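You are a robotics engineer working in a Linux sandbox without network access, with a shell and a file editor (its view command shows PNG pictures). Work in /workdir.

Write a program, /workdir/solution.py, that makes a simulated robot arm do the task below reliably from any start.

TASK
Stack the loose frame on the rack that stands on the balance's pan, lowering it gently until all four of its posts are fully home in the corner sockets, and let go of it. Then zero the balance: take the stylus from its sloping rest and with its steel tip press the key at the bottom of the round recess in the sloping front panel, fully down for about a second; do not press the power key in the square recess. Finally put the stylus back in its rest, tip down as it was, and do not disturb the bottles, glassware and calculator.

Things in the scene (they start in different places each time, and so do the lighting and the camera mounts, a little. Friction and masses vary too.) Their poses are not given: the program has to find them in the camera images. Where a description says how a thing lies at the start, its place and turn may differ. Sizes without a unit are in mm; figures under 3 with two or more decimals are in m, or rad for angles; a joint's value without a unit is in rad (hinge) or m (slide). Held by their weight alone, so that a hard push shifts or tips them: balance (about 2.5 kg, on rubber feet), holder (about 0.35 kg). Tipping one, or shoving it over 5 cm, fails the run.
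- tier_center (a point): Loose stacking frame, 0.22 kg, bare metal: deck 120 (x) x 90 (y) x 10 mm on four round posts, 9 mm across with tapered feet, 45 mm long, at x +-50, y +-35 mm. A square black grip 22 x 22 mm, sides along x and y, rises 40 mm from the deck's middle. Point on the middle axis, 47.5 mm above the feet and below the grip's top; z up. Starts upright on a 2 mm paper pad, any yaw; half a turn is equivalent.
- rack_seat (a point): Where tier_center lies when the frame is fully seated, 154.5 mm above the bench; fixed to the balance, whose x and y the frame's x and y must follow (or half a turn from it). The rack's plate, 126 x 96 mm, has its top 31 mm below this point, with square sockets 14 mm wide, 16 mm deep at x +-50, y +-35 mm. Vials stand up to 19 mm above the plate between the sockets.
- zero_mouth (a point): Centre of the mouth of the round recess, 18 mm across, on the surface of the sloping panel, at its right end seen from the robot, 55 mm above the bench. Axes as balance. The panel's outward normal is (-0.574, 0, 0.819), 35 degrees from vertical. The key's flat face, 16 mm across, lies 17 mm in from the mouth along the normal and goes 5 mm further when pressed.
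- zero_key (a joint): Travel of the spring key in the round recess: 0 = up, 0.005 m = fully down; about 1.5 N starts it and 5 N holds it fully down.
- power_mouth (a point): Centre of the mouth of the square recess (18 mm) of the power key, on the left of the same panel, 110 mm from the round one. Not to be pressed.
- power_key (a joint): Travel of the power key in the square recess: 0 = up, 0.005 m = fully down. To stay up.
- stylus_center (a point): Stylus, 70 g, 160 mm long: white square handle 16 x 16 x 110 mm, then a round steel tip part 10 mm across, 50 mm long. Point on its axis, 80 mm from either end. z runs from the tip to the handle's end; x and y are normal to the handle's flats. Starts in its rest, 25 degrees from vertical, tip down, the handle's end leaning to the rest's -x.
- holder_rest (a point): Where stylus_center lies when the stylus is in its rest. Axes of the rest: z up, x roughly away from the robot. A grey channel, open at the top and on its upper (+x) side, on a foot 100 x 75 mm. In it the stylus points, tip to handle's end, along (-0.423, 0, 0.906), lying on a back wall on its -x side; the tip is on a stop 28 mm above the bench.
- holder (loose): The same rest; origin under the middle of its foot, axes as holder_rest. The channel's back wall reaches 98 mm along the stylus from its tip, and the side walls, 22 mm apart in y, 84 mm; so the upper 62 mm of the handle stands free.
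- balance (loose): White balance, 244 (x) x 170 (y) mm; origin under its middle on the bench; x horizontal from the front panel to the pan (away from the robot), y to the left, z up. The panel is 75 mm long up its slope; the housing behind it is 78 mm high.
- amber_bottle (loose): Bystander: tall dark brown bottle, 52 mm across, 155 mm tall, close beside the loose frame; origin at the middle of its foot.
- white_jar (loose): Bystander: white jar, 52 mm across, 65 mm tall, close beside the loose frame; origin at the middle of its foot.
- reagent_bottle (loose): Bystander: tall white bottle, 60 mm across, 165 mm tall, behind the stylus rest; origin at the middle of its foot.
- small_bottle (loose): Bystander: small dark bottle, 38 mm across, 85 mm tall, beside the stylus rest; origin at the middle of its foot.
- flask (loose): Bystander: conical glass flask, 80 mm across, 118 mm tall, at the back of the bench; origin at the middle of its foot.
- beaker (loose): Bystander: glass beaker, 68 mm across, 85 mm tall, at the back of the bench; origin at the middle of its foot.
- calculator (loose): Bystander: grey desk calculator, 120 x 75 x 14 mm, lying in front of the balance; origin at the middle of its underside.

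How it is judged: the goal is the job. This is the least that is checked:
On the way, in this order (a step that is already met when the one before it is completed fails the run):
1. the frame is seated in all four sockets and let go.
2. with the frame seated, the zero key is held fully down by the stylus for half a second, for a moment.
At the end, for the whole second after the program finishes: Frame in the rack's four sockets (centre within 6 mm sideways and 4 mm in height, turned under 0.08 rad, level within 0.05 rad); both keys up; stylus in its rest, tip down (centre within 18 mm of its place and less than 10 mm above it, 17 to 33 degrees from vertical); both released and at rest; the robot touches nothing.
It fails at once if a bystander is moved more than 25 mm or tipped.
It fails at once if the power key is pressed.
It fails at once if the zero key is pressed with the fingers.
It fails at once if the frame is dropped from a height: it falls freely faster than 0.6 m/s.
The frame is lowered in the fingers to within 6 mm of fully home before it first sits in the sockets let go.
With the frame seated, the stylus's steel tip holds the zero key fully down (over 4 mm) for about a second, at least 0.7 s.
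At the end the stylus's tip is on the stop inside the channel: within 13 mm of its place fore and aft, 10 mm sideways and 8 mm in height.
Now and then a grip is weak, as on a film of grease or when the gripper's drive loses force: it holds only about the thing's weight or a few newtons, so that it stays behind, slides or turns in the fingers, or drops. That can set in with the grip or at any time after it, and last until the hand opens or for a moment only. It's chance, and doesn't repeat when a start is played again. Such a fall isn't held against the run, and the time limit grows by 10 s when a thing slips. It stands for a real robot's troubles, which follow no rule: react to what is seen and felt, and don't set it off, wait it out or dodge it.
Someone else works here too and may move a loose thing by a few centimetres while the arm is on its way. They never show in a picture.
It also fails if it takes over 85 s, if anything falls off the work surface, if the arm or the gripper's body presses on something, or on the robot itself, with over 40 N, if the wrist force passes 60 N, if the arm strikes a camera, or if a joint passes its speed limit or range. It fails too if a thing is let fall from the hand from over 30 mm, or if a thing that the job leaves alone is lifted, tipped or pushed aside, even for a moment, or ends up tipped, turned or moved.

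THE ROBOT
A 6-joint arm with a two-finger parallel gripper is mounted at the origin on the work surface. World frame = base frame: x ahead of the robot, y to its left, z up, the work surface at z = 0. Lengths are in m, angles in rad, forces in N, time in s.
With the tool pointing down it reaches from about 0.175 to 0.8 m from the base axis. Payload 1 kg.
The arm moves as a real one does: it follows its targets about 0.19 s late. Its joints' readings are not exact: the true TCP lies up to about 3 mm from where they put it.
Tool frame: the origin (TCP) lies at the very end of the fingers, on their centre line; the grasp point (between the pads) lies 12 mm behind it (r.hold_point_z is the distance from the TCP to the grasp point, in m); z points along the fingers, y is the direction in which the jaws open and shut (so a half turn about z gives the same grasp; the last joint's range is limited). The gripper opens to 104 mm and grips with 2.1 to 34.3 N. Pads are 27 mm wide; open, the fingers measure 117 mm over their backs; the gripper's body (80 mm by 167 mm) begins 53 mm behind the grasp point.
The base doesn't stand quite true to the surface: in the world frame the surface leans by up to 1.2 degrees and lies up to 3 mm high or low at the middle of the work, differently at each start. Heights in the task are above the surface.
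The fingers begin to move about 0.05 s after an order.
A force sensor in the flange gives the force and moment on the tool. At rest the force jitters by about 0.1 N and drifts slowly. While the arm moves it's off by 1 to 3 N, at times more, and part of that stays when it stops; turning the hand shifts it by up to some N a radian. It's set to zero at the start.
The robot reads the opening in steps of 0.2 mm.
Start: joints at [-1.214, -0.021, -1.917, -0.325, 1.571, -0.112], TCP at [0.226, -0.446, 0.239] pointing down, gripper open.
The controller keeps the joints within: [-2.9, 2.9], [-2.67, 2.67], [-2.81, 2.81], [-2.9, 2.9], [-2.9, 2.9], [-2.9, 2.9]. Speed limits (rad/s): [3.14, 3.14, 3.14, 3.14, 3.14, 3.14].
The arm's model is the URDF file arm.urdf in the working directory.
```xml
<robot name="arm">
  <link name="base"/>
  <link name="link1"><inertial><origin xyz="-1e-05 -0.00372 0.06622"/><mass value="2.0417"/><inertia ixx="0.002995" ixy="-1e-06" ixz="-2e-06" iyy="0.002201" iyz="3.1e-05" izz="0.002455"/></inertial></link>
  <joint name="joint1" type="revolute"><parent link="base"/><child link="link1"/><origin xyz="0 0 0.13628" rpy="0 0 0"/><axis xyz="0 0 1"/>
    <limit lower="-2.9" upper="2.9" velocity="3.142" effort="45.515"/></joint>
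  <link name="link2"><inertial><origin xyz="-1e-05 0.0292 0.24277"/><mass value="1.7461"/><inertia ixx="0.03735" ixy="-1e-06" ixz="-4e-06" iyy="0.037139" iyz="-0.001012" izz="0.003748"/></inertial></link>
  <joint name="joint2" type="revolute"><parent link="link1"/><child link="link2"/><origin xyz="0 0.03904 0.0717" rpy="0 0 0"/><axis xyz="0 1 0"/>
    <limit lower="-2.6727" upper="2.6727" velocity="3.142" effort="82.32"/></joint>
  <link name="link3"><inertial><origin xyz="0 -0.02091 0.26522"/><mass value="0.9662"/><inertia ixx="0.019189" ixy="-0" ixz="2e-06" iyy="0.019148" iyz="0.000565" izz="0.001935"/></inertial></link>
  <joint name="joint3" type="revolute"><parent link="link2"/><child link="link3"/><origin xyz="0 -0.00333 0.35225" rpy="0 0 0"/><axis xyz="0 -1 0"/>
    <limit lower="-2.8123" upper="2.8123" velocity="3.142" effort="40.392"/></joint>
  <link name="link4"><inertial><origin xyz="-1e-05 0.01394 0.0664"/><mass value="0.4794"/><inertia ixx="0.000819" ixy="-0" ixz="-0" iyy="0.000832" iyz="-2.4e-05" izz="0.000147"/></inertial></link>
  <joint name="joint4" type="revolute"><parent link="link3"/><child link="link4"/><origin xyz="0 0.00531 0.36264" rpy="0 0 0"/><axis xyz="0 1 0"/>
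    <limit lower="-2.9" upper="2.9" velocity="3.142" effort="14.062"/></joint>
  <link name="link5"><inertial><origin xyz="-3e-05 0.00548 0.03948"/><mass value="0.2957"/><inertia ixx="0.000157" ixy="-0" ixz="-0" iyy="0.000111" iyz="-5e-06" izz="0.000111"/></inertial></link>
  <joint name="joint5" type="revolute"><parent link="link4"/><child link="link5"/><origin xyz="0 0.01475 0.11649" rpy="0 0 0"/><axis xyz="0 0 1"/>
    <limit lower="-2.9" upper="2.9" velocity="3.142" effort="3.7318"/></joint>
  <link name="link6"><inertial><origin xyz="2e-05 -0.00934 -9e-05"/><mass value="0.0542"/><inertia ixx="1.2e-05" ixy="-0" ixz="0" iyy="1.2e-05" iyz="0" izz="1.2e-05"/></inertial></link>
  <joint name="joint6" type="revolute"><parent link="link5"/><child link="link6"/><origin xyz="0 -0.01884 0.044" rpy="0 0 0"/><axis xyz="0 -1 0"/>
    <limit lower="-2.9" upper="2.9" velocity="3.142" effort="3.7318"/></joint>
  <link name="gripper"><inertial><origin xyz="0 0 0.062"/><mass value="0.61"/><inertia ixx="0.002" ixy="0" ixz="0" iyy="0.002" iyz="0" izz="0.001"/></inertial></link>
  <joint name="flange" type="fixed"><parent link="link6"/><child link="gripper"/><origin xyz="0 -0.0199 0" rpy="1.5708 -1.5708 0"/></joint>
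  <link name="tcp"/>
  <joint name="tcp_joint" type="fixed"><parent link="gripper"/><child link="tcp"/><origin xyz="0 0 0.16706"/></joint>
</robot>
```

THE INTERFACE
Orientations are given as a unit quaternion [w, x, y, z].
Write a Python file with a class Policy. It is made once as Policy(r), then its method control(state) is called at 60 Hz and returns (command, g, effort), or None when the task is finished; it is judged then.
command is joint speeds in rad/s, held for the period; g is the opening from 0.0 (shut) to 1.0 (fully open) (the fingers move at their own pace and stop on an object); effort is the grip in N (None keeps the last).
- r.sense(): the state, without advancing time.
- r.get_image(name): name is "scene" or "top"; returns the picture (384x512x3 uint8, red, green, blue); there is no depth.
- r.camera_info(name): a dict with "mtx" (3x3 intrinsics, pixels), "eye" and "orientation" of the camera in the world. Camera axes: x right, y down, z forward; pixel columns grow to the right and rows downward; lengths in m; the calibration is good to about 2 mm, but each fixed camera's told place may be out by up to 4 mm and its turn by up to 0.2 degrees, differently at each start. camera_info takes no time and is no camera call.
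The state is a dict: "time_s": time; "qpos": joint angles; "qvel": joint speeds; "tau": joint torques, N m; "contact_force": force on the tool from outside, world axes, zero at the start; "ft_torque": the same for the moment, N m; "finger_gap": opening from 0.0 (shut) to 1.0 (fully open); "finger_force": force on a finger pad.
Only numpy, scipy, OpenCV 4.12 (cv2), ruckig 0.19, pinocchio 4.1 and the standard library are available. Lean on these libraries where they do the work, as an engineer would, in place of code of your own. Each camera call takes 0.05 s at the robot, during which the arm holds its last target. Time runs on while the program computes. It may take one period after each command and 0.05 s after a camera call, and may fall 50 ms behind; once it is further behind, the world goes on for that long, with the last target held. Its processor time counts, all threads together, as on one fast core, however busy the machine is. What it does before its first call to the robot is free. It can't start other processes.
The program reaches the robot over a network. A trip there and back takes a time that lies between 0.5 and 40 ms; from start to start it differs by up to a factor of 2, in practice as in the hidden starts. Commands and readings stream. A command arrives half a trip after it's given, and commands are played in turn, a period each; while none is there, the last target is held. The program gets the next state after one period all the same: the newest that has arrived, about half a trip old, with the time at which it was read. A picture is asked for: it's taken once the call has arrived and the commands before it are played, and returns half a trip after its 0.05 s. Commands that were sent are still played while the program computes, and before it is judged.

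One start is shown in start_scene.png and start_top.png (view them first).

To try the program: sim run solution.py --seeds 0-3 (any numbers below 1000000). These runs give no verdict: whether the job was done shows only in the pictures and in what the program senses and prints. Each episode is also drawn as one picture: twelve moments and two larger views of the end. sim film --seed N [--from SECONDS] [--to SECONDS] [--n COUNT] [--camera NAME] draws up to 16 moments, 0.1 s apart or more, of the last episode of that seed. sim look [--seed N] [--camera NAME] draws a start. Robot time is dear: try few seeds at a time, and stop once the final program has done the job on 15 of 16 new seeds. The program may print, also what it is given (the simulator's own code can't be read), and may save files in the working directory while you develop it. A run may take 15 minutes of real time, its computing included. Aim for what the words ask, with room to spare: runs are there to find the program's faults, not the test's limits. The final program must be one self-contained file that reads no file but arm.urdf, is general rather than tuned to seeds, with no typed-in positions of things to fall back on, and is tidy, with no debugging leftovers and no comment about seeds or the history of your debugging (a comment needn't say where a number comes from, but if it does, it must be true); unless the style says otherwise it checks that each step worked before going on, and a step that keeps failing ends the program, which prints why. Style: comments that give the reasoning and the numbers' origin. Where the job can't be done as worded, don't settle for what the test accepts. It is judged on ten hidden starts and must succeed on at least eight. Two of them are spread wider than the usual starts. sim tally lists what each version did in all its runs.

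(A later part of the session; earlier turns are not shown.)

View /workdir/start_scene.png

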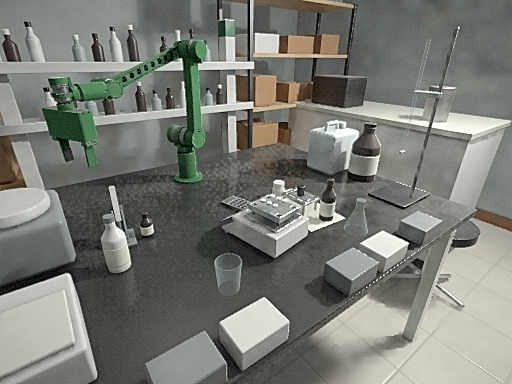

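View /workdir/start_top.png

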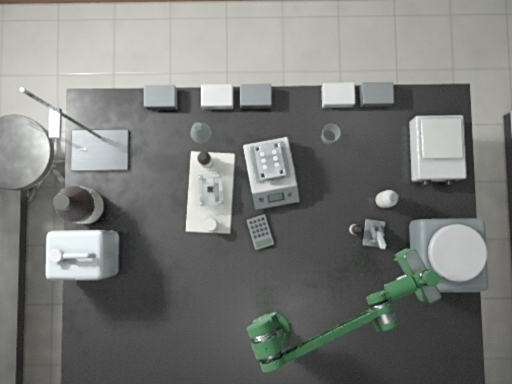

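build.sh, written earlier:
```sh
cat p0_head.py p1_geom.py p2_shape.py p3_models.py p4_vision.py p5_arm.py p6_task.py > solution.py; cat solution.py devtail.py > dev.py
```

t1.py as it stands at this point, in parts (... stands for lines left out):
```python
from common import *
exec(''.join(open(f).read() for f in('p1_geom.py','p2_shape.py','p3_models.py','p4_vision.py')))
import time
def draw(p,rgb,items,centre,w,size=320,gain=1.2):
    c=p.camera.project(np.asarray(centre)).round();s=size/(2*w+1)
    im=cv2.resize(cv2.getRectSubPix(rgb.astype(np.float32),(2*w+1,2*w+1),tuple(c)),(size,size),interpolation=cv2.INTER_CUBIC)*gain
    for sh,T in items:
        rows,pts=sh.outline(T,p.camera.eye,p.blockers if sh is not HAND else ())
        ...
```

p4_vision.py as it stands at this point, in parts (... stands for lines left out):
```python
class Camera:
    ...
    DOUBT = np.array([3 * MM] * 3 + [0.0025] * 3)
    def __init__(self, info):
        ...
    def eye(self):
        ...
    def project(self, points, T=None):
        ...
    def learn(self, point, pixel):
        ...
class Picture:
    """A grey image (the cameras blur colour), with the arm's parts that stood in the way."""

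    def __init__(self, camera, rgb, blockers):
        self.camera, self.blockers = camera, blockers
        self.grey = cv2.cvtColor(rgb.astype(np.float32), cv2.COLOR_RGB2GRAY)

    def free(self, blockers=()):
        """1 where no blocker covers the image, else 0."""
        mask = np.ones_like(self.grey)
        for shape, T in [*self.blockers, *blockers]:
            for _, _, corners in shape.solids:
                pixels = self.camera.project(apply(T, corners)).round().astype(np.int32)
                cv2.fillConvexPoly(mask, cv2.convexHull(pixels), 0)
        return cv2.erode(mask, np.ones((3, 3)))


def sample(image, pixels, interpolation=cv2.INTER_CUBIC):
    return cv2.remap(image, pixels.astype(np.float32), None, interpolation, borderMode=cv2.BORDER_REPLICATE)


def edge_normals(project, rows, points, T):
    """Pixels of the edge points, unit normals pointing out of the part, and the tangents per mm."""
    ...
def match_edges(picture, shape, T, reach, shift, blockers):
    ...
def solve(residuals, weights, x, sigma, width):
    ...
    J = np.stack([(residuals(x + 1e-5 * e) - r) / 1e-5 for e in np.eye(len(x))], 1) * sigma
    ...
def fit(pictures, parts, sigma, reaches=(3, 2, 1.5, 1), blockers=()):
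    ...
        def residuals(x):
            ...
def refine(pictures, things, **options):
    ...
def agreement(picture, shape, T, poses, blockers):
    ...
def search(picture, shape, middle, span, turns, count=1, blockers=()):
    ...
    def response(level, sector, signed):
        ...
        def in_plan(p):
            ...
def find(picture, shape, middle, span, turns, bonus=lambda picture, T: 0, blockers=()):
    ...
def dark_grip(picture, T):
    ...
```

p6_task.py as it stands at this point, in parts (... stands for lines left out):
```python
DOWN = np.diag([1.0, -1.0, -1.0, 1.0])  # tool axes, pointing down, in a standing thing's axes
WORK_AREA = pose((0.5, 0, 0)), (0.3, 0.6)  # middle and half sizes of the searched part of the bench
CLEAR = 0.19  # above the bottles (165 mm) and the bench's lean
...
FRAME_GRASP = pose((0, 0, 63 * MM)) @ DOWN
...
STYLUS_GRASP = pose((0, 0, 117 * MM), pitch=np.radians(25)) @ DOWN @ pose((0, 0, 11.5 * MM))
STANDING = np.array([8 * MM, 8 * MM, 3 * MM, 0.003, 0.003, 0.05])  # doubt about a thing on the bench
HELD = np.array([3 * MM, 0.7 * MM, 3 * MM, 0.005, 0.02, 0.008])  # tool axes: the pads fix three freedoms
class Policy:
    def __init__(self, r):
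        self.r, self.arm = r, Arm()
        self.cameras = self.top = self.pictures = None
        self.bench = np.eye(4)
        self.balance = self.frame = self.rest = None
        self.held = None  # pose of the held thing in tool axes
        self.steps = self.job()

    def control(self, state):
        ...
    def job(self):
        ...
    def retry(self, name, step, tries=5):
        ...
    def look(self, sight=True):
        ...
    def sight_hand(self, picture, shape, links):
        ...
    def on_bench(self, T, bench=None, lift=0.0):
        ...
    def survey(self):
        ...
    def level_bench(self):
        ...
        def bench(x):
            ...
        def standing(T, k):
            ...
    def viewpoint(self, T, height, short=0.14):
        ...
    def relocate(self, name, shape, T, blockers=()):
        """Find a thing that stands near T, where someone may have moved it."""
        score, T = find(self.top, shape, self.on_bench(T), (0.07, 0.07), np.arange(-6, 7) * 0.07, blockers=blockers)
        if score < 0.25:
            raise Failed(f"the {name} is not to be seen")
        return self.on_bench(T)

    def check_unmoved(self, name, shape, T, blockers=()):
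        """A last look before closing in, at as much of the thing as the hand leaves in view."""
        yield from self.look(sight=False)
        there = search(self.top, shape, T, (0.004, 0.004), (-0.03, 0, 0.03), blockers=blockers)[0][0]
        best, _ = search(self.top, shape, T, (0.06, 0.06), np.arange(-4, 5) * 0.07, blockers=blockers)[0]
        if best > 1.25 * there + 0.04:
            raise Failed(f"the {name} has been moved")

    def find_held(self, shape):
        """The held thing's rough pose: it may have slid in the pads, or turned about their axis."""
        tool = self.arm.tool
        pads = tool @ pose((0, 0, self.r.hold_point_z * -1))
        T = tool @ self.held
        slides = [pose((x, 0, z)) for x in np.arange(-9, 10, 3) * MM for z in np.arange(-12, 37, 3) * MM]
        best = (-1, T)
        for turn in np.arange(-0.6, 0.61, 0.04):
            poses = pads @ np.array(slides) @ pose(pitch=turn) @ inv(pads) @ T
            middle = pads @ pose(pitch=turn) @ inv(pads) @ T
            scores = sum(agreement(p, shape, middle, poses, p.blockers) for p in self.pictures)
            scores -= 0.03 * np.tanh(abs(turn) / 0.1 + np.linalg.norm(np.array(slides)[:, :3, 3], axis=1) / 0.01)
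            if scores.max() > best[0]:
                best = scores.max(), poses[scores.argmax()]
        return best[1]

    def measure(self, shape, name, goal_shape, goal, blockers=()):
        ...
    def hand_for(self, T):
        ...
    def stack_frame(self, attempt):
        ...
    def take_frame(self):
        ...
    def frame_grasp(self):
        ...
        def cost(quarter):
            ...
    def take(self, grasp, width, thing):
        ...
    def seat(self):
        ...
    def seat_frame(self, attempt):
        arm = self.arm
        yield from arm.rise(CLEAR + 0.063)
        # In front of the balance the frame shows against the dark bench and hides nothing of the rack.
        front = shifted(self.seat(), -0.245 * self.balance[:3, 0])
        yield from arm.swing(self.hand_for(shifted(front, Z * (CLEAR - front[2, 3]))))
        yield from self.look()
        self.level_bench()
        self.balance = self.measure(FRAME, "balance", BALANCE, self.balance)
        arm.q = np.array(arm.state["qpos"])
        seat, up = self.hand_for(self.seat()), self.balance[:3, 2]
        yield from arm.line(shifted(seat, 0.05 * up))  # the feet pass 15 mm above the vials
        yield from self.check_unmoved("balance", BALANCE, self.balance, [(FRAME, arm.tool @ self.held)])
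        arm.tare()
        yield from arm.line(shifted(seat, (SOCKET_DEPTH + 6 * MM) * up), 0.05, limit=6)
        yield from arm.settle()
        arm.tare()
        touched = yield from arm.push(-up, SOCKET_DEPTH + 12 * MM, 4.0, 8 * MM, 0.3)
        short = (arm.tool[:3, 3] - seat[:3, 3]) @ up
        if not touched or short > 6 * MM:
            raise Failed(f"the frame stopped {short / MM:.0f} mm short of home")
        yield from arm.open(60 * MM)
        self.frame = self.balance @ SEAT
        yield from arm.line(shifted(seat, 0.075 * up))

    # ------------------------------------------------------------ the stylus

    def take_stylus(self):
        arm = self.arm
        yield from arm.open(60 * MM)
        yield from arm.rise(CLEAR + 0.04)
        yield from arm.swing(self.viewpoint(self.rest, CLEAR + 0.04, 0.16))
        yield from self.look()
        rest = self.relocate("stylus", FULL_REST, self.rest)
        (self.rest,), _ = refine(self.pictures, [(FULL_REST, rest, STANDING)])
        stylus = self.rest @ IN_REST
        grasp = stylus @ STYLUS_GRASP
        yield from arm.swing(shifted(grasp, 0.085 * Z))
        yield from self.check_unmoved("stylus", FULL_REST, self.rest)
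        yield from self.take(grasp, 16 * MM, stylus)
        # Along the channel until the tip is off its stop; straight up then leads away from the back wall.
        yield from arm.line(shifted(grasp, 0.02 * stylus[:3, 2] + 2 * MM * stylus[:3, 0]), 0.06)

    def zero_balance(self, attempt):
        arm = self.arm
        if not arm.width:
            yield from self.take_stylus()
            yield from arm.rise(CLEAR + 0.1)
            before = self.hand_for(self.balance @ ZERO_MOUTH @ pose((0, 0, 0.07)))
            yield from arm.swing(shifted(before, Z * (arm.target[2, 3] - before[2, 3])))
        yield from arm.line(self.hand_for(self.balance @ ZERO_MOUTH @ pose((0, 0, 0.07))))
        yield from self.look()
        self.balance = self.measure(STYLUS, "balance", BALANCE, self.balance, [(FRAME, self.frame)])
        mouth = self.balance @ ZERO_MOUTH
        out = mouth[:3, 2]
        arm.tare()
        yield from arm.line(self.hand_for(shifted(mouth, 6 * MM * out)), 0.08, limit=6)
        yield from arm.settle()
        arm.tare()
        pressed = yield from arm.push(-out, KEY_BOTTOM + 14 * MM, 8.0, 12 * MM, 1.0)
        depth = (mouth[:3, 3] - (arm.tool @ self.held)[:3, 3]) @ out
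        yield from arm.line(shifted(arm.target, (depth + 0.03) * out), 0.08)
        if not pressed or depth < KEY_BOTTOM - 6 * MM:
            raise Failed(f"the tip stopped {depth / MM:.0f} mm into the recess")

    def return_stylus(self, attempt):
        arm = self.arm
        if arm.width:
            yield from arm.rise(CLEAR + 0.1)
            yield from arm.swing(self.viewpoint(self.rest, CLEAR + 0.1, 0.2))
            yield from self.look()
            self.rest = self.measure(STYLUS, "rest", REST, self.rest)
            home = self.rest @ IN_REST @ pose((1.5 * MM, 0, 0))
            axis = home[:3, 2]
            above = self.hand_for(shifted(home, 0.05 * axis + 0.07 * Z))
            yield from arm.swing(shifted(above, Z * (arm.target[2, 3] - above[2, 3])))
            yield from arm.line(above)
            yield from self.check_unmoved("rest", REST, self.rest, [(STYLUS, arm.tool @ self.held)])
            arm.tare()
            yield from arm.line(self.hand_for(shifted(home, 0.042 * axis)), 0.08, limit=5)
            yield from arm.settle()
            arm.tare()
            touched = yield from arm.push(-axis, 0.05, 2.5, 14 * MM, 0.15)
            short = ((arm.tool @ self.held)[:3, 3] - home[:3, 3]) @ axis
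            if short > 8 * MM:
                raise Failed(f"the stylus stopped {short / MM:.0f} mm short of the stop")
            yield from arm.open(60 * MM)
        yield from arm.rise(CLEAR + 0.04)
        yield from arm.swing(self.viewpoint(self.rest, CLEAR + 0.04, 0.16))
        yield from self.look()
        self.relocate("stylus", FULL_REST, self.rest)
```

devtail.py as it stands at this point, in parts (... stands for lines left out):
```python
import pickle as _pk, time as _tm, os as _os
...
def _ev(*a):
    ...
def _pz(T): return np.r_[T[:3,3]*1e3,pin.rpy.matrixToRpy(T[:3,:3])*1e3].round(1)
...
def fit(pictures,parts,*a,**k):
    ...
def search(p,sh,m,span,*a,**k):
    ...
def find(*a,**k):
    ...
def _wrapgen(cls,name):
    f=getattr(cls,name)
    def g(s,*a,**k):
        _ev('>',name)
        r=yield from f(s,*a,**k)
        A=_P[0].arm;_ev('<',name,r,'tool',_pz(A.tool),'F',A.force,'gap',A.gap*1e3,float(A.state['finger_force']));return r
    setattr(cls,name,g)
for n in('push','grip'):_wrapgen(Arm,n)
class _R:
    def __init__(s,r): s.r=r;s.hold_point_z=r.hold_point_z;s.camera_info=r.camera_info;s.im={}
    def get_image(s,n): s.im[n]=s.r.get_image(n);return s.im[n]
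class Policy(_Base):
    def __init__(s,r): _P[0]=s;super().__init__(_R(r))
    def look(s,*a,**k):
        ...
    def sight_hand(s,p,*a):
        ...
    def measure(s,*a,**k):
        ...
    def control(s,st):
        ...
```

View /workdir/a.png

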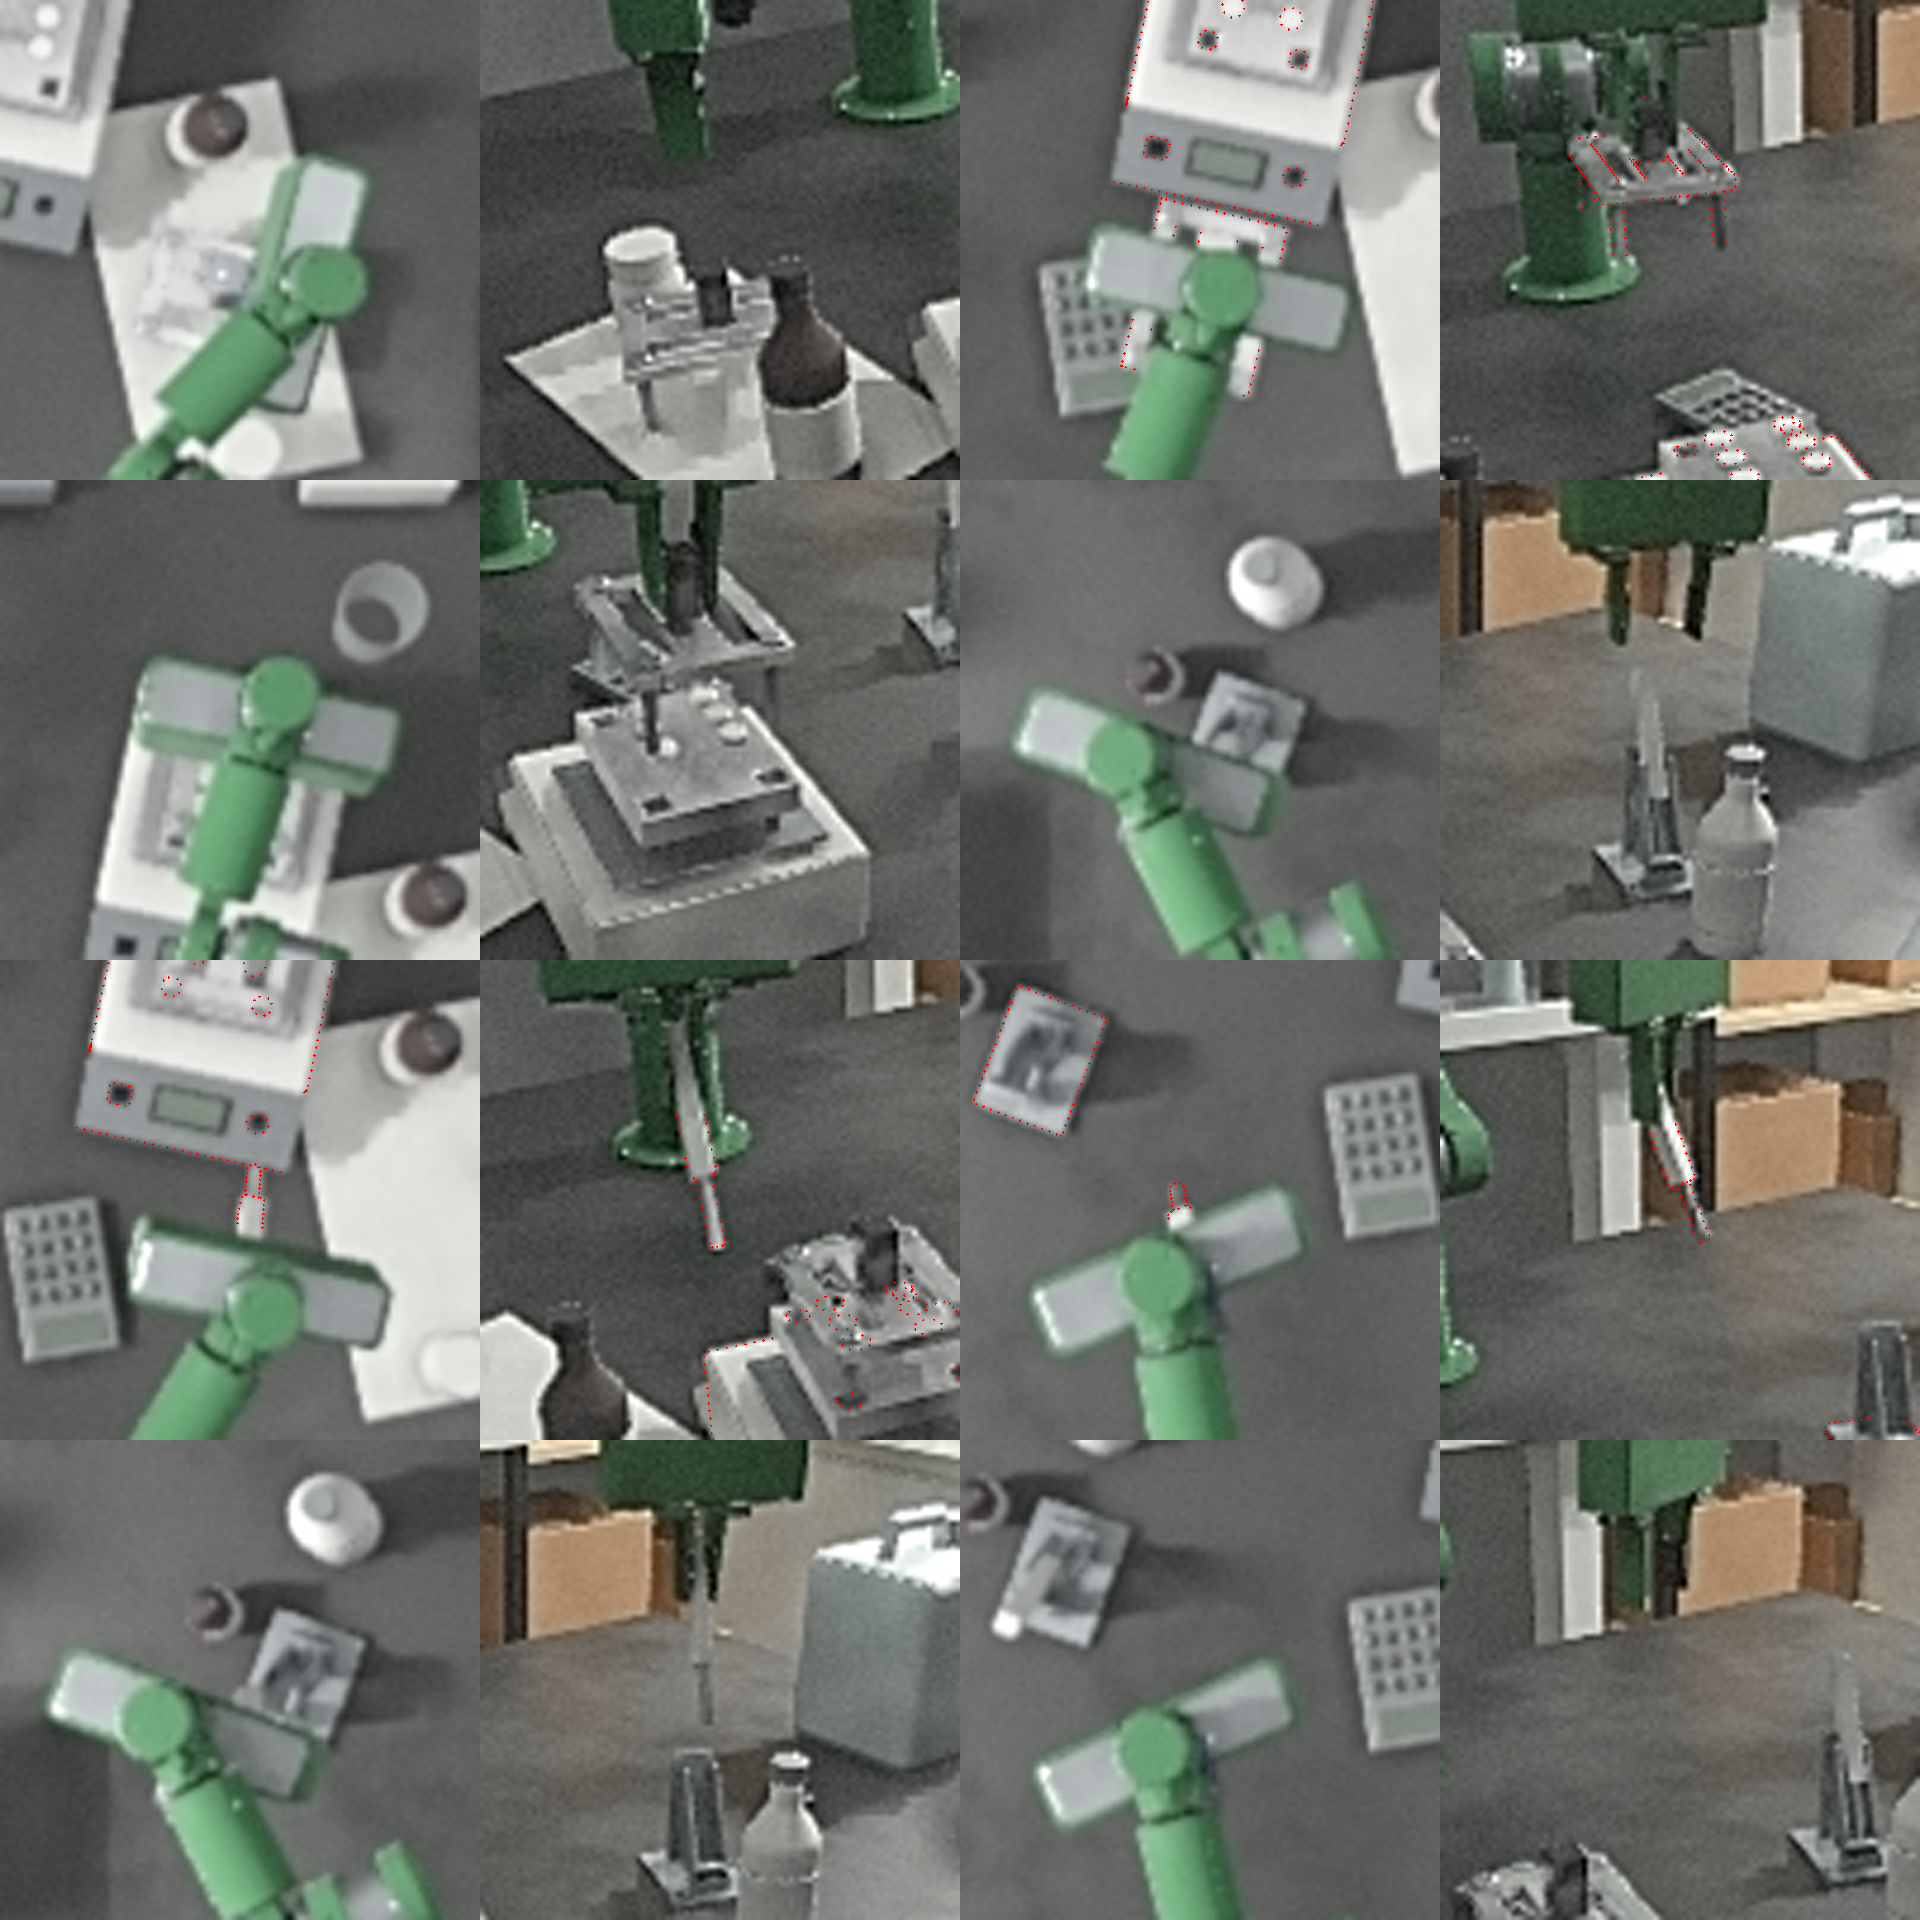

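```bash
cd /workdir; python3 - <<'E'
def sub(f,a,b):
    s=open(f).read();assert a in s,(f,a);open(f,'w').write(s.replace(a,b))
def between(f,a,b,new):
    s=open(f).read();i=s.index(a);j=s.index(b,i);open(f,'w').write(s[:i]+new+s[j:])
between('p4_vision.py','    def free(self','def sample','''    def cover(self, things):
        """1 where the (shape, pose) pairs lie in the image, with a pixel to spare, else 0."""
        mask = np.zeros_like(self.grey)
        for shape, T in things:
            for _, _, corners in shape.solids:
                pixels = self.camera.project(apply(T, corners)).round().astype(np.int32)
                cv2.fillConvexPoly(mask, cv2.convexHull(pixels), 1)
        return cv2.dilate(mask, np.ones((3, 3)))

    def free(self, blockers=()):
        return 1 - self.cover([*self.blockers, *blockers])

    def likeness(self, other, thing, blockers):
        """Correlation of the two pictures' fine detail over a thing; None if too little of it shows."""
        shown = self.cover([thing]) * cv2.erode(self.free(blockers) * other.free(), np.ones((3, 3))) > 0
        if shown.sum() < 150:
            return None
        # Ratios of blurs at two scales take out the arm's soft shadow.
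        details = [np.tanh(12 * np.log((cv2.GaussianBlur(p.grey, (0, 0), 0.8) + 10)
                                       / (cv2.GaussianBlur(p.grey, (0, 0), 2) + 10))[shown]) for p in (self, other)]
        return np.corrcoef(*details)[0, 1]


''')
between('p5_arm.py','    def push(','    def open(','''    def push(self, direction, reach, force, speed):
        """Creep along `direction`, giving way to side forces, until `force` is met or `reach` is used up.

        Returns whether the force was met.
        """
        start, offset = self.target, np.zeros(3)
        for _ in range(round((reach / speed + 3) / DT)):
            along = -self.force @ direction
            if along > force:
                return True
            side = self.force + along * direction
            # Slower as the force builds: what is under way when it is met still arrives, 0.2 s later.
            velocity = direction * speed * np.clip(1 - along / force, 0.25, 1)
            velocity += unit(side) * np.clip(np.linalg.norm(side) - 0.8, 0, 4) * MM
            offset = offset + velocity * DT
            if offset @ direction > reach:
                break
            yield from self.step(self.inverse(shifted(start, offset)))
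        return False

    def hold(self, direction, force, seconds):
        """Keep at least `force` on for `seconds` without a break; returns whether that worked."""
        start, offset, held = self.tool, 0.0, 0.0
        for _ in range(round((seconds + 1.5) / DT)):
            along = -self.force @ direction
            # The joints' integrators build up force for as long as the target lies beyond the stop,
            # so the target stays where the tool is and moves only if the force leaves a band.
            offset += DT * 2 * MM * (int(along < force + 1.5) - int(along > force + 7))
            yield from self.step(self.inverse(shifted(start, offset * direction)))
            held = held + DT if along > force else 0.0
            if held >= seconds:
                return True
        return False

    def let_go(self, direction):
        """Take the push along `direction` off a thing that has been set down, and open."""
        eased = self.inverse(shifted(self.tool, -0.8 * MM * direction))
        for _ in range(15):
            yield from self.step(eased)
        yield from self.open(60 * MM)

''')
f='p6_task.py'
between(f,'    def check_unmoved','    def find_held','''    def check_unmoved(self, name, shape, T, blockers=()):
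        """A last look before closing in: does what shows of the thing look as it did when it was measured?"""
        before = self.pictures
        yield from self.look(sight=False)
        likeness = [now.likeness(then, (shape, T), blockers) for now, then in zip(self.pictures, before)]
        # If the last alarm was false, as the measurement since has shown, this one is too.
        known = self.alarm is not None and distance(self.alarm, T) < 3 * MM
        if not known and any(value is not None and value < 0.5 for value in likeness):
            self.alarm = T
            raise Failed(f"the {name} seems to have been moved")

''')
sub(f,"        self.steps = self.job()","        self.alarm = None  # where a thing was when it last seemed to have been moved\n        self.steps = self.job()")
sub(f,"4.0, 8 * MM, 0.3)","4.0, 9 * MM)")
sub(f,'''        yield from arm.open(60 * MM)
        self.frame = self.balance @ SEAT
        yield from arm.line(shifted(seat, 0.075 * up))
''','''        yield from arm.let_go(-up)
        self.frame = self.balance @ SEAT
        yield from arm.line(shifted(seat, 0.075 * up))
        yield from self.view_rest()
        balance = self.relocate("balance", BALANCE, self.balance, [(FRAME, self.frame)])
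        doubt = np.array([5 * MM, 5 * MM, 8 * MM, 0.03, 0.03, 0.05])
        (self.balance, self.frame), _ = refine(self.pictures, [(BALANCE, balance, STANDING), (FRAME, balance @ SEAT, doubt)])
        if distance(self.frame, self.balance @ SEAT) > 7 * MM:
            raise Failed("the frame is not in its sockets")
''')
sub(f,'''    def take_stylus(self):
        arm = self.arm
        yield from arm.open(60 * MM)
        yield from arm.rise(CLEAR + 0.04)
        yield from arm.swing(self.viewpoint(self.rest, CLEAR + 0.04, 0.16))
        yield from self.look()
''','''    def view_rest(self):
        yield from self.arm.open(60 * MM)
        yield from self.arm.rise(CLEAR + 0.04)
        yield from self.arm.swing(self.viewpoint(self.rest, CLEAR + 0.04, 0.16))
        yield from self.look()

    def take_stylus(self, attempt):
        arm = self.arm
        if attempt:
            yield from self.view_rest()
''')
sub(f,"self.take_stylus()","self.take_stylus(attempt)")
sub(f,'''        pressed = yield from arm.push(-out, KEY_BOTTOM + 14 * MM, 8.0, 12 * MM, 1.0)
        depth = (mouth[:3, 3] - (arm.tool @ self.held)[:3, 3]) @ out
''','''        pressed = yield from arm.push(-out, KEY_BOTTOM + 14 * MM, 6.5, 12 * MM)
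        depth = (mouth[:3, 3] - (arm.tool @ self.held)[:3, 3]) @ out
        pressed = pressed and depth > KEY_BOTTOM - 6 * MM and (yield from arm.hold(-out, 5.5, 0.85))
''')
sub(f,"if not pressed or depth < KEY_BOTTOM - 6 * MM:","if not pressed:")
sub(f,"2.5, 14 * MM, 0.15)","2.0, 15 * MM)")
between(f,"            yield from arm.open(60 * MM)\n        yield from arm.rise(CLEAR + 0.04)",'        self.relocate("stylus", FULL_REST, self.rest)\n',"            yield from arm.let_go(-axis)\n        yield from self.view_rest()\n")
sub(f,'        self.relocate("stylus", FULL_REST, self.rest)\n','''        rest = self.relocate("stylus", FULL_REST, self.rest)
        refine(self.pictures, [(REST, rest, STANDING), (STYLUS, rest @ IN_REST, np.array([4 * MM] * 3 + [0.04] * 3))])
''')
sub('devtail.py',"for n in('push','grip')","_lk=Picture.likeness\ndef _l(*a):\n    o=_lk(*a);_ev('  like',o);return o\nPicture.likeness=_l\nfor n in('push','grip','hold')")
E
sh build.sh; sim run dev.py --seeds 1-8 > out.txt; cat out.txt
cat > evs.py <<'E'
import pickle,sys,re
seed=None
for l in open(sys.argv[1]):
    m=re.match(r'seed (\d+):',l)
    if m: seed=m[1]
    if l.strip().startswith('log '):
        tag=l.split()[1];print('== seed',seed,tag)
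        for e in pickle.load(open('logs/'+tag+'.pkl','rb'))['ev']:
            if re.search(sys.argv[2],e): print(e)
E
python3 evs.py out.txt 'like|held|< push|< hold|find'
```

```text
seed 1: ran (47.83 s, 1.59 s of it while the program computed)
  peaks (forces smoothed over 0.04 s; joint_speed as a share of its limit): {'wrist_N': 9.4, 'joint_speed': 0.35}
  printed:
    Done: frame seated, balance zeroed, stylus in its rest.
    log 0.36800.0178
seed 2: ran (55.97 s, 1.73 s of it while the program computed)
  peaks (forces smoothed over 0.04 s; joint_speed as a share of its limit): {'wrist_N': 10.46, 'joint_speed': 0.67}; upsets: ['balance was moved 19 mm at 14.3 s']
  printed:
    15.1 s, stacking the frame: the frame stopped 17 mm short of home
    Done: frame seated, balance zeroed, stylus in its rest.
    log 0.33970.0074
seed 3: ran (57.19 s, 2.15 s of it while the program computed)
  peaks (forces smoothed over 0.04 s; joint_speed as a share of its limit): {'wrist_N': 17.55, 'joint_speed': 0.36}; upsets: ['balance was moved 25 mm at 11.3 s']
  printed:
    12.7 s, stacking the frame: the balance seems to have been moved
    35.3 s, zeroing the balance: the tip stopped 1 mm into the recess
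    39.5 s, zeroing the balance: the tip stopped 0 mm into the recess
    43.9 s, zeroing the balance: the tip stopped 1 mm into the recess
    51.2 s, zeroing the balance: the tip stopped 28 mm into the recess
    55.8 s, zeroing the balance: the tip stopped 0 mm into the recess
    Stopped: zeroing the balance failed 5 times; the last time the tip stopped 0 mm into the recess
    log 0.32210.0058
seed 4: ran (51.85 s, 1.77 s of it while the program computed)
  peaks (forces smoothed over 0.04 s; joint_speed as a share of its limit): {'wrist_N': 34.99, 'joint_speed': 0.65}
  printed:
    30.2 s, zeroing the balance: the tip stopped -9 mm into the recess
    Done: frame seated, balance zeroed, stylus in its rest.
    log 0.35960.0096
seed 5: ran (48.28 s, 1.61 s of it while the program computed)
  peaks (forces smoothed over 0.04 s; joint_speed as a share of its limit): {'wrist_N': 9.86, 'joint_speed': 0.55}
  printed:
    Done: frame seated, balance zeroed, stylus in its rest.
    log 0.3463-0.0041
seed 6: ran (38.48 s, 1.76 s of it while the program computed)
  peaks (forces smoothed over 0.04 s; joint_speed as a share of its limit): {'wrist_N': 27.24, 'joint_speed': 0.49}
  printed:
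    34.5 s, zeroing the balance: the tip stopped 28 mm into the recess
    35.5 s, zeroing the balance: the pictures do not show the held thing and the balance clearly
    36.0 s, zeroing the balance: the pictures do not show the held thing and the balance clearly
    36.5 s, zeroing the balance: the pictures do not show the held thing and the balance clearly
    37.0 s, zeroing the balance: the pictures do not show the held thing and the balance clearly
    Stopped: zeroing the balance failed 5 times; the last time the pictures do not show the held thing and the balance clearly
    log 0.4005-0.0048
seed 7: ran (47.32 s, 1.54 s of it while the program computed)
  peaks (forces smoothed over 0.04 s; joint_speed as a share of its limit): {'wrist_N': 9.65, 'joint_speed': 0.65}
  printed:
    Done: frame seated, balance zeroed, stylus in its rest.
    log 0.3165-0.0231
seed 8: ran (68.33 s, 1.76 s of it while the program computed)
  peaks (forces smoothed over 0.04 s; joint_speed as a share of its limit): {'wrist_N': 11.26, 'joint_speed': 0.68}; upsets: ['balance was moved 16 mm at 15.3 s']
  printed:
    15.4 s, stacking the frame: the frame stopped 19 mm short of home
    31.8 s, zeroing the balance: it slipped out of the fingers
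    47.7 s, zeroing the balance: the tip stopped 29 mm into the recess
    Done: frame seated, balance zeroed, stylus in its rest.
    log 0.38080.0289
seed 1 drawn, picture: /workdir/pics/film_36_1.png
seed 2 drawn, picture: /workdir/pics/film_36_2.png
seed 3 drawn, picture: /workdir/pics/film_36_3.png
seed 4 drawn, picture: /workdir/pics/film_36_4.png
seed 5 drawn, picture: /workdir/pics/film_36_5.png
seed 6 drawn, picture: /workdir/pics/film_36_6.png
seed 7 drawn, picture: /workdir/pics/film_36_7.png
seed 8 drawn, picture: /workdir/pics/film_36_8.png
8 run
== seed 1 0.36800.0178
0.35 find 0.6007 [590.  36.   0.   0.  -0. 205.] moved [90. 36.]
0.35 find 0.6275 [407. 207.   0.   0.  -0.  45.] moved [-93. 207.]
0.35 find 0.533 [ 581. -270.    0.    0.   -0. 2295.] moved [  81. -270.]
2.77 find 0.5345 [ 581.  -273.    -0.2   17.5  -10.2 2249.8] moved [ 0. -3.]
4.42   like 0.962
4.42   like 0.9806
10.59 find 0.6217 [586.9  36.   -3.6   0.2  19.8 205. ] moved [-3.  0.]
10.59 held [-0.4 -0.  -2.8  0.4 -2.  -3.7]
12.78   like 0.9914
12.78   like 0.9718
16.73 < push True tool [ 590.6   35.4  169.9 3140.3   15.1  202.1] F [-1.2283 -0.0214  4.2901] gap 22.0952 33.975
19.76 find 0.3642 [589.6  35.5  -3.5   0.1  19.8 199.3] moved [3. 0.]
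19.76 find 0.657 [407.  207.   -0.7  -3.   19.6  44.9] moved [0. 0.]
21.38   like 0.7782
21.38   like 0.9894
27.88 find 0.3744 [587.   34.9  -3.5   0.1  19.8 200. ] moved [0. 0.]
27.88 held [-3.5 -0.  -0.3 -0.2 -0.2 -0.1]
32.23 < push True tool [ 421.9  -55.   123.1 3140.9 -154.5  199.6] F [-4.4138  0.2102  5.3854] gap 15.8095 33.893
33.08 < hold True tool [ 422.1  -55.1  123.1 3140.5 -154.7  199.7] F [-6.5257  0.5163  7.5716] gap 15.8095 33.9035
36.39 find 0.6864 [406.1 205.4  -0.7  -3.3  19.6  26.9] moved [-3. -3.]
36.39 held [ 0.5 -0.1  1.5 -0.2  0.2 -0.1]
38.60   like 0.887
38.60   like 0.9837
43.35 < push True tool [ 385.1  206.3  124.6 3138.6   18.7   25.6] F [-1.7348 -0.0613  2.3426] gap 15.8095 33.8894
46.42 find 0.64 [406.9 206.6  -0.7  -3.4  19.6  26.2] moved [0. 0.]
== seed 2 0.33970.0074
0.38 find 0.6377 [ 581.   -6.    0.    0.    0. -160.] moved [81. -6.]
0.38 find 0.6429 [ 368.  426.    0.    0.    0. -285.] moved [-132.  426.]
0.38 find 0.6061 [ 587. -294.    0.    0.   -0. 1665.] moved [  87. -294.]
2.73 find 0.5866 [  587.   -297.     -2.6    -2.3   -14.2 -1513.2] moved [ 0. -3.]
4.60   like 0.9792
4.60   like 0.9281
10.88 find 0.6744 [ 578.    -6.    -1.2   13.     1.2 -160. ] moved [-3.  0.]
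10.88 held [-2.3 -0.  -3.1 -0.2  4.8 -0. ]
13.05   like 0.9971
13.05   like 0.9619
15.13 < push True tool [  581.     -9.3   188.8 -3128.2    -7.6  -179.2] F [-1.4807  0.2232  4.1847] gap 21.9048 33.993
17.74 find 0.6896 [ 593.3  -15.5   -1.7   12.4    1.6 -179.4] moved [15. -9.]
17.74 held [-0.4  0.1 -0.2 -0.1  1.   0.4]
19.99   like 0.9985
19.99   like 0.9607
23.89 < push True tool [  597.7   -18.3   172.9 -3128.8    -8.3  -176.6] F [-0.9586 -0.2262  4.2544] gap 21.9048 33.9932
26.74 find 0.4368 [ 594.5  -15.7   -1.8   12.4    1.6 -178.1] moved [0. 0.]
26.74 find 0.6428 [ 365.   426.     3.5   12.2    2.9 -285. ] moved [-3.  0.]
28.48   like 0.9778
28.48   like 0.9612
35.36 find 0.4276 [ 594.4  -15.1   -1.8   12.4    1.6 -179.6] moved [0. 0.]
35.36 held [ 0.6 -0.1  2.7 -0.2  1.7 -0.3]
39.53 < push True tool [  402.4   -37.9   118.3 -3129.6  -175.   -181.1] F [-4.7548  0.7026  4.8878] gap 15.8095 33.8543
40.38 < hold True tool [  402.6   -37.9   118.3 -3130.2  -175.4  -180.8] F [-7.7602  1.0444  7.6074] gap 15.8095 33.8556
44.02 find 0.6646 [ 368.1  425.1    3.5   12.3    2.5 -280.5] moved [3. 0.]
44.02 held [ 0.5 -0.  -4.1 -0.1  2.  -0.1]
46.46   like 0.9778
46.46   like 0.9465
51.34 < push True tool [  339.2   431.6   126.7 -3127.9    -1.5  -266.2] F [-1.3992 -0.6871  2.3975] gap 15.8095 33.8595
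54.56 find 0.6287 [ 365.4  428.6    3.5   12.2    2.7 -266.8] moved [0. 3.]
== seed 3 0.32210.0058
0.36 find 0.7118 [569.  84.   0.   0.  -0.  45.] moved [69. 84.]
0.36 find 0.5995 [548. 255.   0.   0.  -0.  45.] moved [ 48. 255.]
0.36 find 0.6702 [ 563. -285.    0.    0.   -0. 2565.] moved [  63. -285.]
2.71 find 0.654 [ 560.  -285.     0.4   -6.5    9.6 2609.9] moved [-3.  0.]
4.38   like 0.982
4.38   like 0.994
10.58 find 0.7415 [566.   84.   -1.9  -1.1 -11.9  45. ] moved [-3.  0.]
10.58 held [ 2.2  0.1 -4.9  0.5 -2.4  0. ]
12.72   like -0.4776
12.72   like -0.0956
15.18 find 0.6364 [554.7 103.7  -2.3  -0.9 -11.1  39.5] moved [-12.  21.]
15.18 held [-0.2 -0.2  0.1 -0.4  5.5  1.2]
17.31   like 0.9911
17.31   like 0.9754
21.14 < push True tool [ 556.   104.4  173.4 3139.8  -13.5   38. ] F [-1.3504  0.1541  4.2784] gap 21.9048 33.9202
23.74 find 0.3887 [554.8 103.7  -2.4  -0.9 -11.1  37.8] moved [0. 0.]
23.74 find 0.6434 [548.  252.   -2.5  -1.  -11.1  20. ] moved [ 0. -3.]
25.63   like None
25.63   like 0.992
32.35 find 0.4362 [554.1 102.9  -2.4  -0.9 -11.1  38. ] moved [0. 0.]
32.35 held [   9.6    0.     2.7    0.  -159.7    0.1]
34.69 < push True tool [ 364.6   41.2  137.1 3136.1  -27.    44.8] F [-4.5832 -0.3614  6.0783] gap 15.8095 33.9509
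36.61 find 0.4359 [553.8 103.2  -2.4  -0.9 -11.1  38. ] moved [0. 0.]
36.61 held [  2.3  -0.    1.   -0.  -41.1   0. ]
38.90 < push True tool [ 366.5   41.3  138.2 3136.3   14.    44.5] F [-4.901  -0.4469  6.3231] gap 15.8095 33.95
40.93 find 0.4312 [553.6 103.2  -2.4  -0.9 -11.1  37.8] moved [0. 0.]
40.93 held [  11.2   -0.     1.1   -0.1 -118.9   -0.1]
43.34 < push True tool [ 368.3   41.7  137.  3137.4  133.8   43.7] F [-4.2376 -0.3659  6.2271] gap 15.8095 33.9528
45.12 find 0.4127 [553.6 103.3  -2.4  -0.9 -11.1  37.3] moved [0. 0.]
45.12 held [  46.6    0.     0.3    0.1 -480.4   -0. ]
50.27 < push False tool [ 383.5   41.9  124.5 3139.6  614.6   38.5] F [-0.3733 -0.1276  0.3754] gap 15.8095 33.9769
52.27 find 0.3381 [556.6 103.2  -2.4  -0.9 -11.1  38.8] moved [3. 0.]
52.27 held [-45.9  -0.   23.3  -0.1 560.4  -0. ]
55.24 < push True tool [ 364.6   40.7  136.4 3137.6   53.4   46.8] F [-4.2843 -0.0422  6.0858] gap 15.8095 33.9808
== seed 4 0.35960.0096
0.38 find 0.6341 [ 611.   69.    0.    0.    0. -205.] moved [111.  69.]
0.38 find 0.6395 [446. 402.   0.   0.   0. -35.] moved [-54. 402.]
0.38 find 0.5931 [ 548. -387.    0.    0.   -0. 1350.] moved [  48. -387.]
2.66 find 0.5799 [ 548.  -390.     3.8    7.7    2.6 1440. ] moved [ 0. -3.]
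4.37   like 0.9639
4.37   like 0.9897
10.57 find 0.6411 [ 608.    69.    -0.6   -4.5    8.9 -205. ] moved [-3.  0.]
10.57 held [ 0.3  0.3 -2.3  0.9 -3.9 -2.7]
12.72   like 0.9811
12.72   like 0.9786
16.62 < push True tool [  610.7    72.    173.1 -3141.4     2.7  -185.6] F [-0.5272 -0.5515  4.0194] gap 21.9048 33.9156
19.43 find 0.3876 [ 607.9   70.    -0.6   -4.3    9.  -188.7] moved [0. 0.]
19.43 find 0.6418 [440.  405.    0.1  -2.9   9.6 -35. ] moved [-6.  3.]
21.16   like 0.9877
21.16   like 0.9916
27.57 find 0.3548 [ 606.3   69.8   -0.6   -4.3    9.  -187.6] moved [0. 0.]
27.57 held [  9.3   0.1  10.9   0.2 -39.7   0.1]
29.73 < push True tool [ 409.5   52.9  140.9 3137.5 -153.3 -192.9] F [-2.4175 -0.4205  6.3346] gap 15.8095 34.023
31.29 find 0.374 [ 607.3   69.6   -0.6   -4.3    9.  -188.7] moved [0. 0.]
31.29 held [-22.1   0.   -5.6   0.1 119.8   0.1]
35.38 < push True tool [ 421.5   50.2  123.9 3138.3 -245.8 -186.7] F [-4.4952  0.0844  4.9411] gap 15.8095 33.932
36.23 < hold True tool [ 421.7   50.2  123.9 3138.4 -246.4 -186.7] F [-7.2261  0.2486  7.6967] gap 15.8095 33.9356
39.43 find 0.7724 [437.7 402.6   0.2  -2.8   9.6 -24.3] moved [0. 0.]
39.43 held [-57.4   0.   25.8   0.1 479.3  -0.1]
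41.79   like 0.9312
41.79   like 0.9919
47.17 < push False tool [ 436.7  403.1  118.6 3139.  -548.9  -21.1] F [-0.4431 -0.4478  0.5055] gap 15.8095 33.9278
50.41 find 0.3867 [437.3 402.6   0.2  -2.8   9.6 -23. ] moved [0. 0.]
== seed 5 0.3463-0.0041
0.37 find 0.6728 [620.  66.   0.   0.   0. -80.] moved [120.  66.]
0.37 find 0.5963 [ 497. -252.    0.    0.    0. -160.] moved [  -3. -252.]
0.37 find 0.6011 [ 470.  264.    0.    0.   -0. 2835.] moved [-30. 264.]
3.51 find 0.6395 [ 467.   263.9    3.7  -12.4   -5.8 -343.1] moved [-3.  0.]
5.20   like 0.9589
5.20   like 0.9952
11.13 find 0.7021 [617.   69.   -2.4  12.5   3.9 -80. ] moved [-3.  3.]
11.13 held [-5.7  0.1 -2.8  0.1 31.4 -2.7]
13.28   like 0.9596
13.28   like 0.9669
16.97 < push True tool [  620.4    64.4   172.8 -3129.7   -30.2   -92.3] F [-0.8425 -0.409   4.2186] gap 21.9048 33.9003
20.08 find 0.4173 [618.5  67.2  -2.4  12.4   4.1 -94.7] moved [3. 0.]
20.08 find 0.6013 [ 497.  -251.9   -6.1   12.1    4.9 -184.9] moved [0. 0.]
21.89   like None
21.89   like 0.9959
28.16 find 0.3862 [618.6  64.4  -2.4  12.4   4.1 -94.8] moved [ 3. -3.]
28.16 held [  3.9   0.1  -0.    0.1 -82.    0.2]
32.48 < push True tool [  430.4    27.1   122.9 -3129.8   -88.8   -95.6] F [-4.0261  0.5284  6.327 ] gap 15.8095 33.9956
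33.33 < hold True tool [  430.5    27.1   122.9 -3129.9   -89.    -95.6] F [-6.0888  0.5897  8.3157] gap 15.8095 33.9958
36.98 find 0.6572 [ 495.2 -249.1   -6.1   12.     5.2 -233. ] moved [0. 0.]
36.98 held [  10.     0.3    2.7    0.7 -161.3    0.1]
39.52   like None
39.52   like 0.9953
43.94 < push True tool [  478.2  -248.    124.5 -3130.8   248.9  -193.1] F [-2.1332  0.9363  1.7651] gap 15.8095 33.9974
46.88 find 0.6458 [ 485.1 -248.9   -6.1   11.9    5.3 -240.6] moved [-9.  0.]
== seed 6 0.4005-0.0048
0.37 find 0.6768 [617. -33.   0.   0.   0. -80.] moved [117. -33.]
0.37 find 0.5934 [ 509. -264.    0.    0.   -0.  240.] moved [   9. -264.]
0.37 find 0.6351 [ 461.  420.    0.    0.   -0. 1575.] moved [-39. 420.]
3.47 find 0.6436 [ 461.   420.     5.5    7.2   -3.9 1575. ] moved [0. 0.]
5.13   like 0.9821
5.13   like 0.9938
11.18 find 0.6785 [614.  -33.    0.1   2.9   7.9 -80. ] moved [-3.  0.]
11.18 held [-3.2 -0.3 -2.8 -0.3  1.3 -2.9]
13.59   like 0.9962
13.59   like 0.9839
17.56 < push True tool [  621.1   -32.9   173.4 -3138.7     2.7   -54.3] F [-0.7171  0.4327  4.1495] gap 21.9048 33.7754
20.38 find 0.4323 [612.6 -31.1   0.1   3.1   7.8 -54.8] moved [-3.  0.]
20.38 find 0.6136 [ 506.  -264.     0.1    5.2    6.6  240. ] moved [-3.  0.]
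21.99   like 0.9728
21.99   like 0.9715
28.27 find 0.4122 [617.7 -30.6   0.1   3.1   7.8 -53.1] moved [3. 0.]
28.27 held [  29.     0.3   19.2    0.6 -279.5    0.3]
33.56 < push False tool [  434.6   -82.9   104.8 -3139.1   116.3   -56.8] F [  8.5258  -2.4124 -19.0635] gap 15.8095 33.9932
35.54 find 0.4004 [615.6 -31.5   0.1   3.1   7.8 -53.3] moved [0. 0.]
36.01 find 0.385 [615.6 -31.5   0.1   3.1   7.8 -53.3] moved [0. 0.]
36.49 find 0.3846 [615.6 -31.5   0.1   3.1   7.8 -53.3] moved [0. 0.]
36.98 find 0.4011 [615.6 -31.5   0.1   3.1   7.8 -53.3] moved [0. 0.]
== seed 7 0.3165-0.0231
0.35 find 0.7306 [ 707.   84.    0.    0.    0. -115.] moved [207.  84.]
0.35 find 0.4559 [ 575.  378.    0.    0.    0. -115.] moved [ 75. 378.]
0.35 find 0.6076 [ 422. -255.    0.    0.   -0. 1485.] moved [ -78. -255.]
2.64 find 0.6341 [ 422.  -255.    -0.3   -5.7  -12.  1530.1] moved [0. 0.]
4.48   like 0.983
4.48   like 0.986
10.52 find 0.6384 [ 707.    87.     3.8   12.3   -5.5 -115.1] moved [0. 3.]
10.52 held [ 2.3 -0.2 -3.9 -0.1  4.  -0.4]
12.69   like 0.9482
12.69   like 0.9726
16.69 < push True tool [  708.8    83.3   179.3 -3128.9    -6.2  -120.6] F [-0.7578 -0.0612  4.2008] gap 21.9048 34.0019
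19.70 find 0.4091 [ 706.5   85.3    3.8   12.3   -5.4 -122. ] moved [0. 0.]
19.70 find 0.4481 [ 575.   374.9    6.3   12.3   -5.5 -160.1] moved [ 0. -3.]
21.50   like 0.9878
21.50   like 0.9924
27.92 find 0.3923 [ 705.7   85.3    3.8   12.3   -5.5 -120.6] moved [0. 0.]
27.92 held [ 1.2  0.   2.4 -0.   0.6  0.1]
32.12 < push True tool [  514.7    51.8   122.6 -3129.5  -181.1  -123.4] F [-5.1421  0.2461  5.4288] gap 15.8095 33.9933
32.98 < hold True tool [  514.8    51.8   122.6 -3129.4  -181.4  -123.4] F [-7.3389  0.3157  7.2486] gap 15.8095 33.9934
36.14 find 0.669 [ 577.4  377.7    6.3   12.5   -5.1 -151. ] moved [3. 3.]
36.14 held [-2.9 -0.  -0.8 -0.  40.8  0. ]
38.56   like 0.9815
38.56   like 0.9926
42.86 < push True tool [  545.1   379.2   129.4 -3128.1   -47.3  -152.2] F [-1.233  -0.4287  1.6934] gap 15.8095 33.993
45.92 find 0.4697 [ 578.5  375.6    6.3   12.5   -5.1 -152. ] moved [3. 0.]
== seed 8 0.38080.0289
0.38 find 0.6861 [575.   9.   0.   0.  -0. 115.] moved [75.  9.]
0.38 find 0.6086 [ 428. -351.    0.    0.    0. -160.] moved [ -72. -351.]
0.38 find 0.6379 [ 398.  357.    0.    0.   -0. 2475.] moved [-102.  357.]
3.52 find 0.6492 [ 395.   357.    -0.9    8.2   -2.7 2475. ] moved [-3.  0.]
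5.32   like 0.9162
5.32   like 0.9927
11.53 find 0.6634 [572.    9.   -1.7  -4.2   7.5 115. ] moved [-3.  0.]
11.53 held [ -0.7   0.1   0.3   0.4 -31.   -0.8]
13.67   like 0.9957
13.67   like 0.9809
15.45 < push True tool [ 571.2    9.1  186.9 3136.9  -26.2  130.9] F [-1.1214 -0.0792  4.3252] gap 21.9048 33.9654
18.10 find 0.6789 [580.6  20.   -1.6  -3.9   7.3 125.9] moved [ 9. 12.]
18.10 held [-0.3 -0.1 -0.2 -0.3  6.8  1.3]
20.34   like 0.9942
20.34   like 0.9781
24.07 < push True tool [ 579.5   21.7  170.5 3137.2  -19.7  127.2] F [-0.789  -0.3174  4.138 ] gap 21.9048 33.9656
26.85 find 0.4416 [580.   20.8  -1.7  -4.    7.3 125.1] moved [0. 0.]
26.85 find 0.5894 [ 425.  -351.     1.1   -5.8    5.9 -160. ] moved [-3.  0.]
28.46   like 0.9675
28.46   like 0.9904
33.56 find 0.5863 [ 426.2 -350.2    1.1   -5.9    5.9 -161.7] moved [0. 0.]
35.06   like 0.9597
35.06   like 0.9917
41.37 find 0.4281 [580.2  21.3  -1.7  -4.    7.3 124.3] moved [0. 0.]
41.37 held [ 0.7  0.1 -0.2  0.4 -1.5  0.1]
46.79 < push False tool [ 407.9  -56.3  114.2 3137.4 -165.2  124.2] F [-2.6815  0.5405  3.9248] gap 15.8095 34.0013
48.85 find 0.436 [580.2  20.4  -1.7  -4.    7.3 124.7] moved [0. 0.]
48.85 held [  3.1   0.    9.8  -0.  -77.9  -0. ]
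53.00 < push True tool [ 411.8  -55.9  116.7 3136.5  -87.7  125. ] F [-4.476   0.3224  5.8096] gap 15.8095 34.0074
53.85 < hold True tool [ 411.9  -55.9  116.7 3136.1  -87.8  125.1] F [-7.4867  0.7581  8.46  ] gap 15.8095 34.0137
56.97 find 0.6516 [ 426.2 -350.1    1.1   -5.9    5.9 -161.5] moved [0. 0.]
56.97 held [  0.4   0.1   4.1   0.2 -79.4  -0.1]
59.49   like None
59.49   like 0.9904
63.99 < push True tool [ 414.1 -347.5  120.7 3134.6  164.4 -172.7] F [-1.0634  0.8091  1.9135] gap 15.8095 34.0023
66.89 find 0.5895 [ 425.3 -349.9    1.1   -5.9    5.8 -171. ] moved [0. 0.]
```

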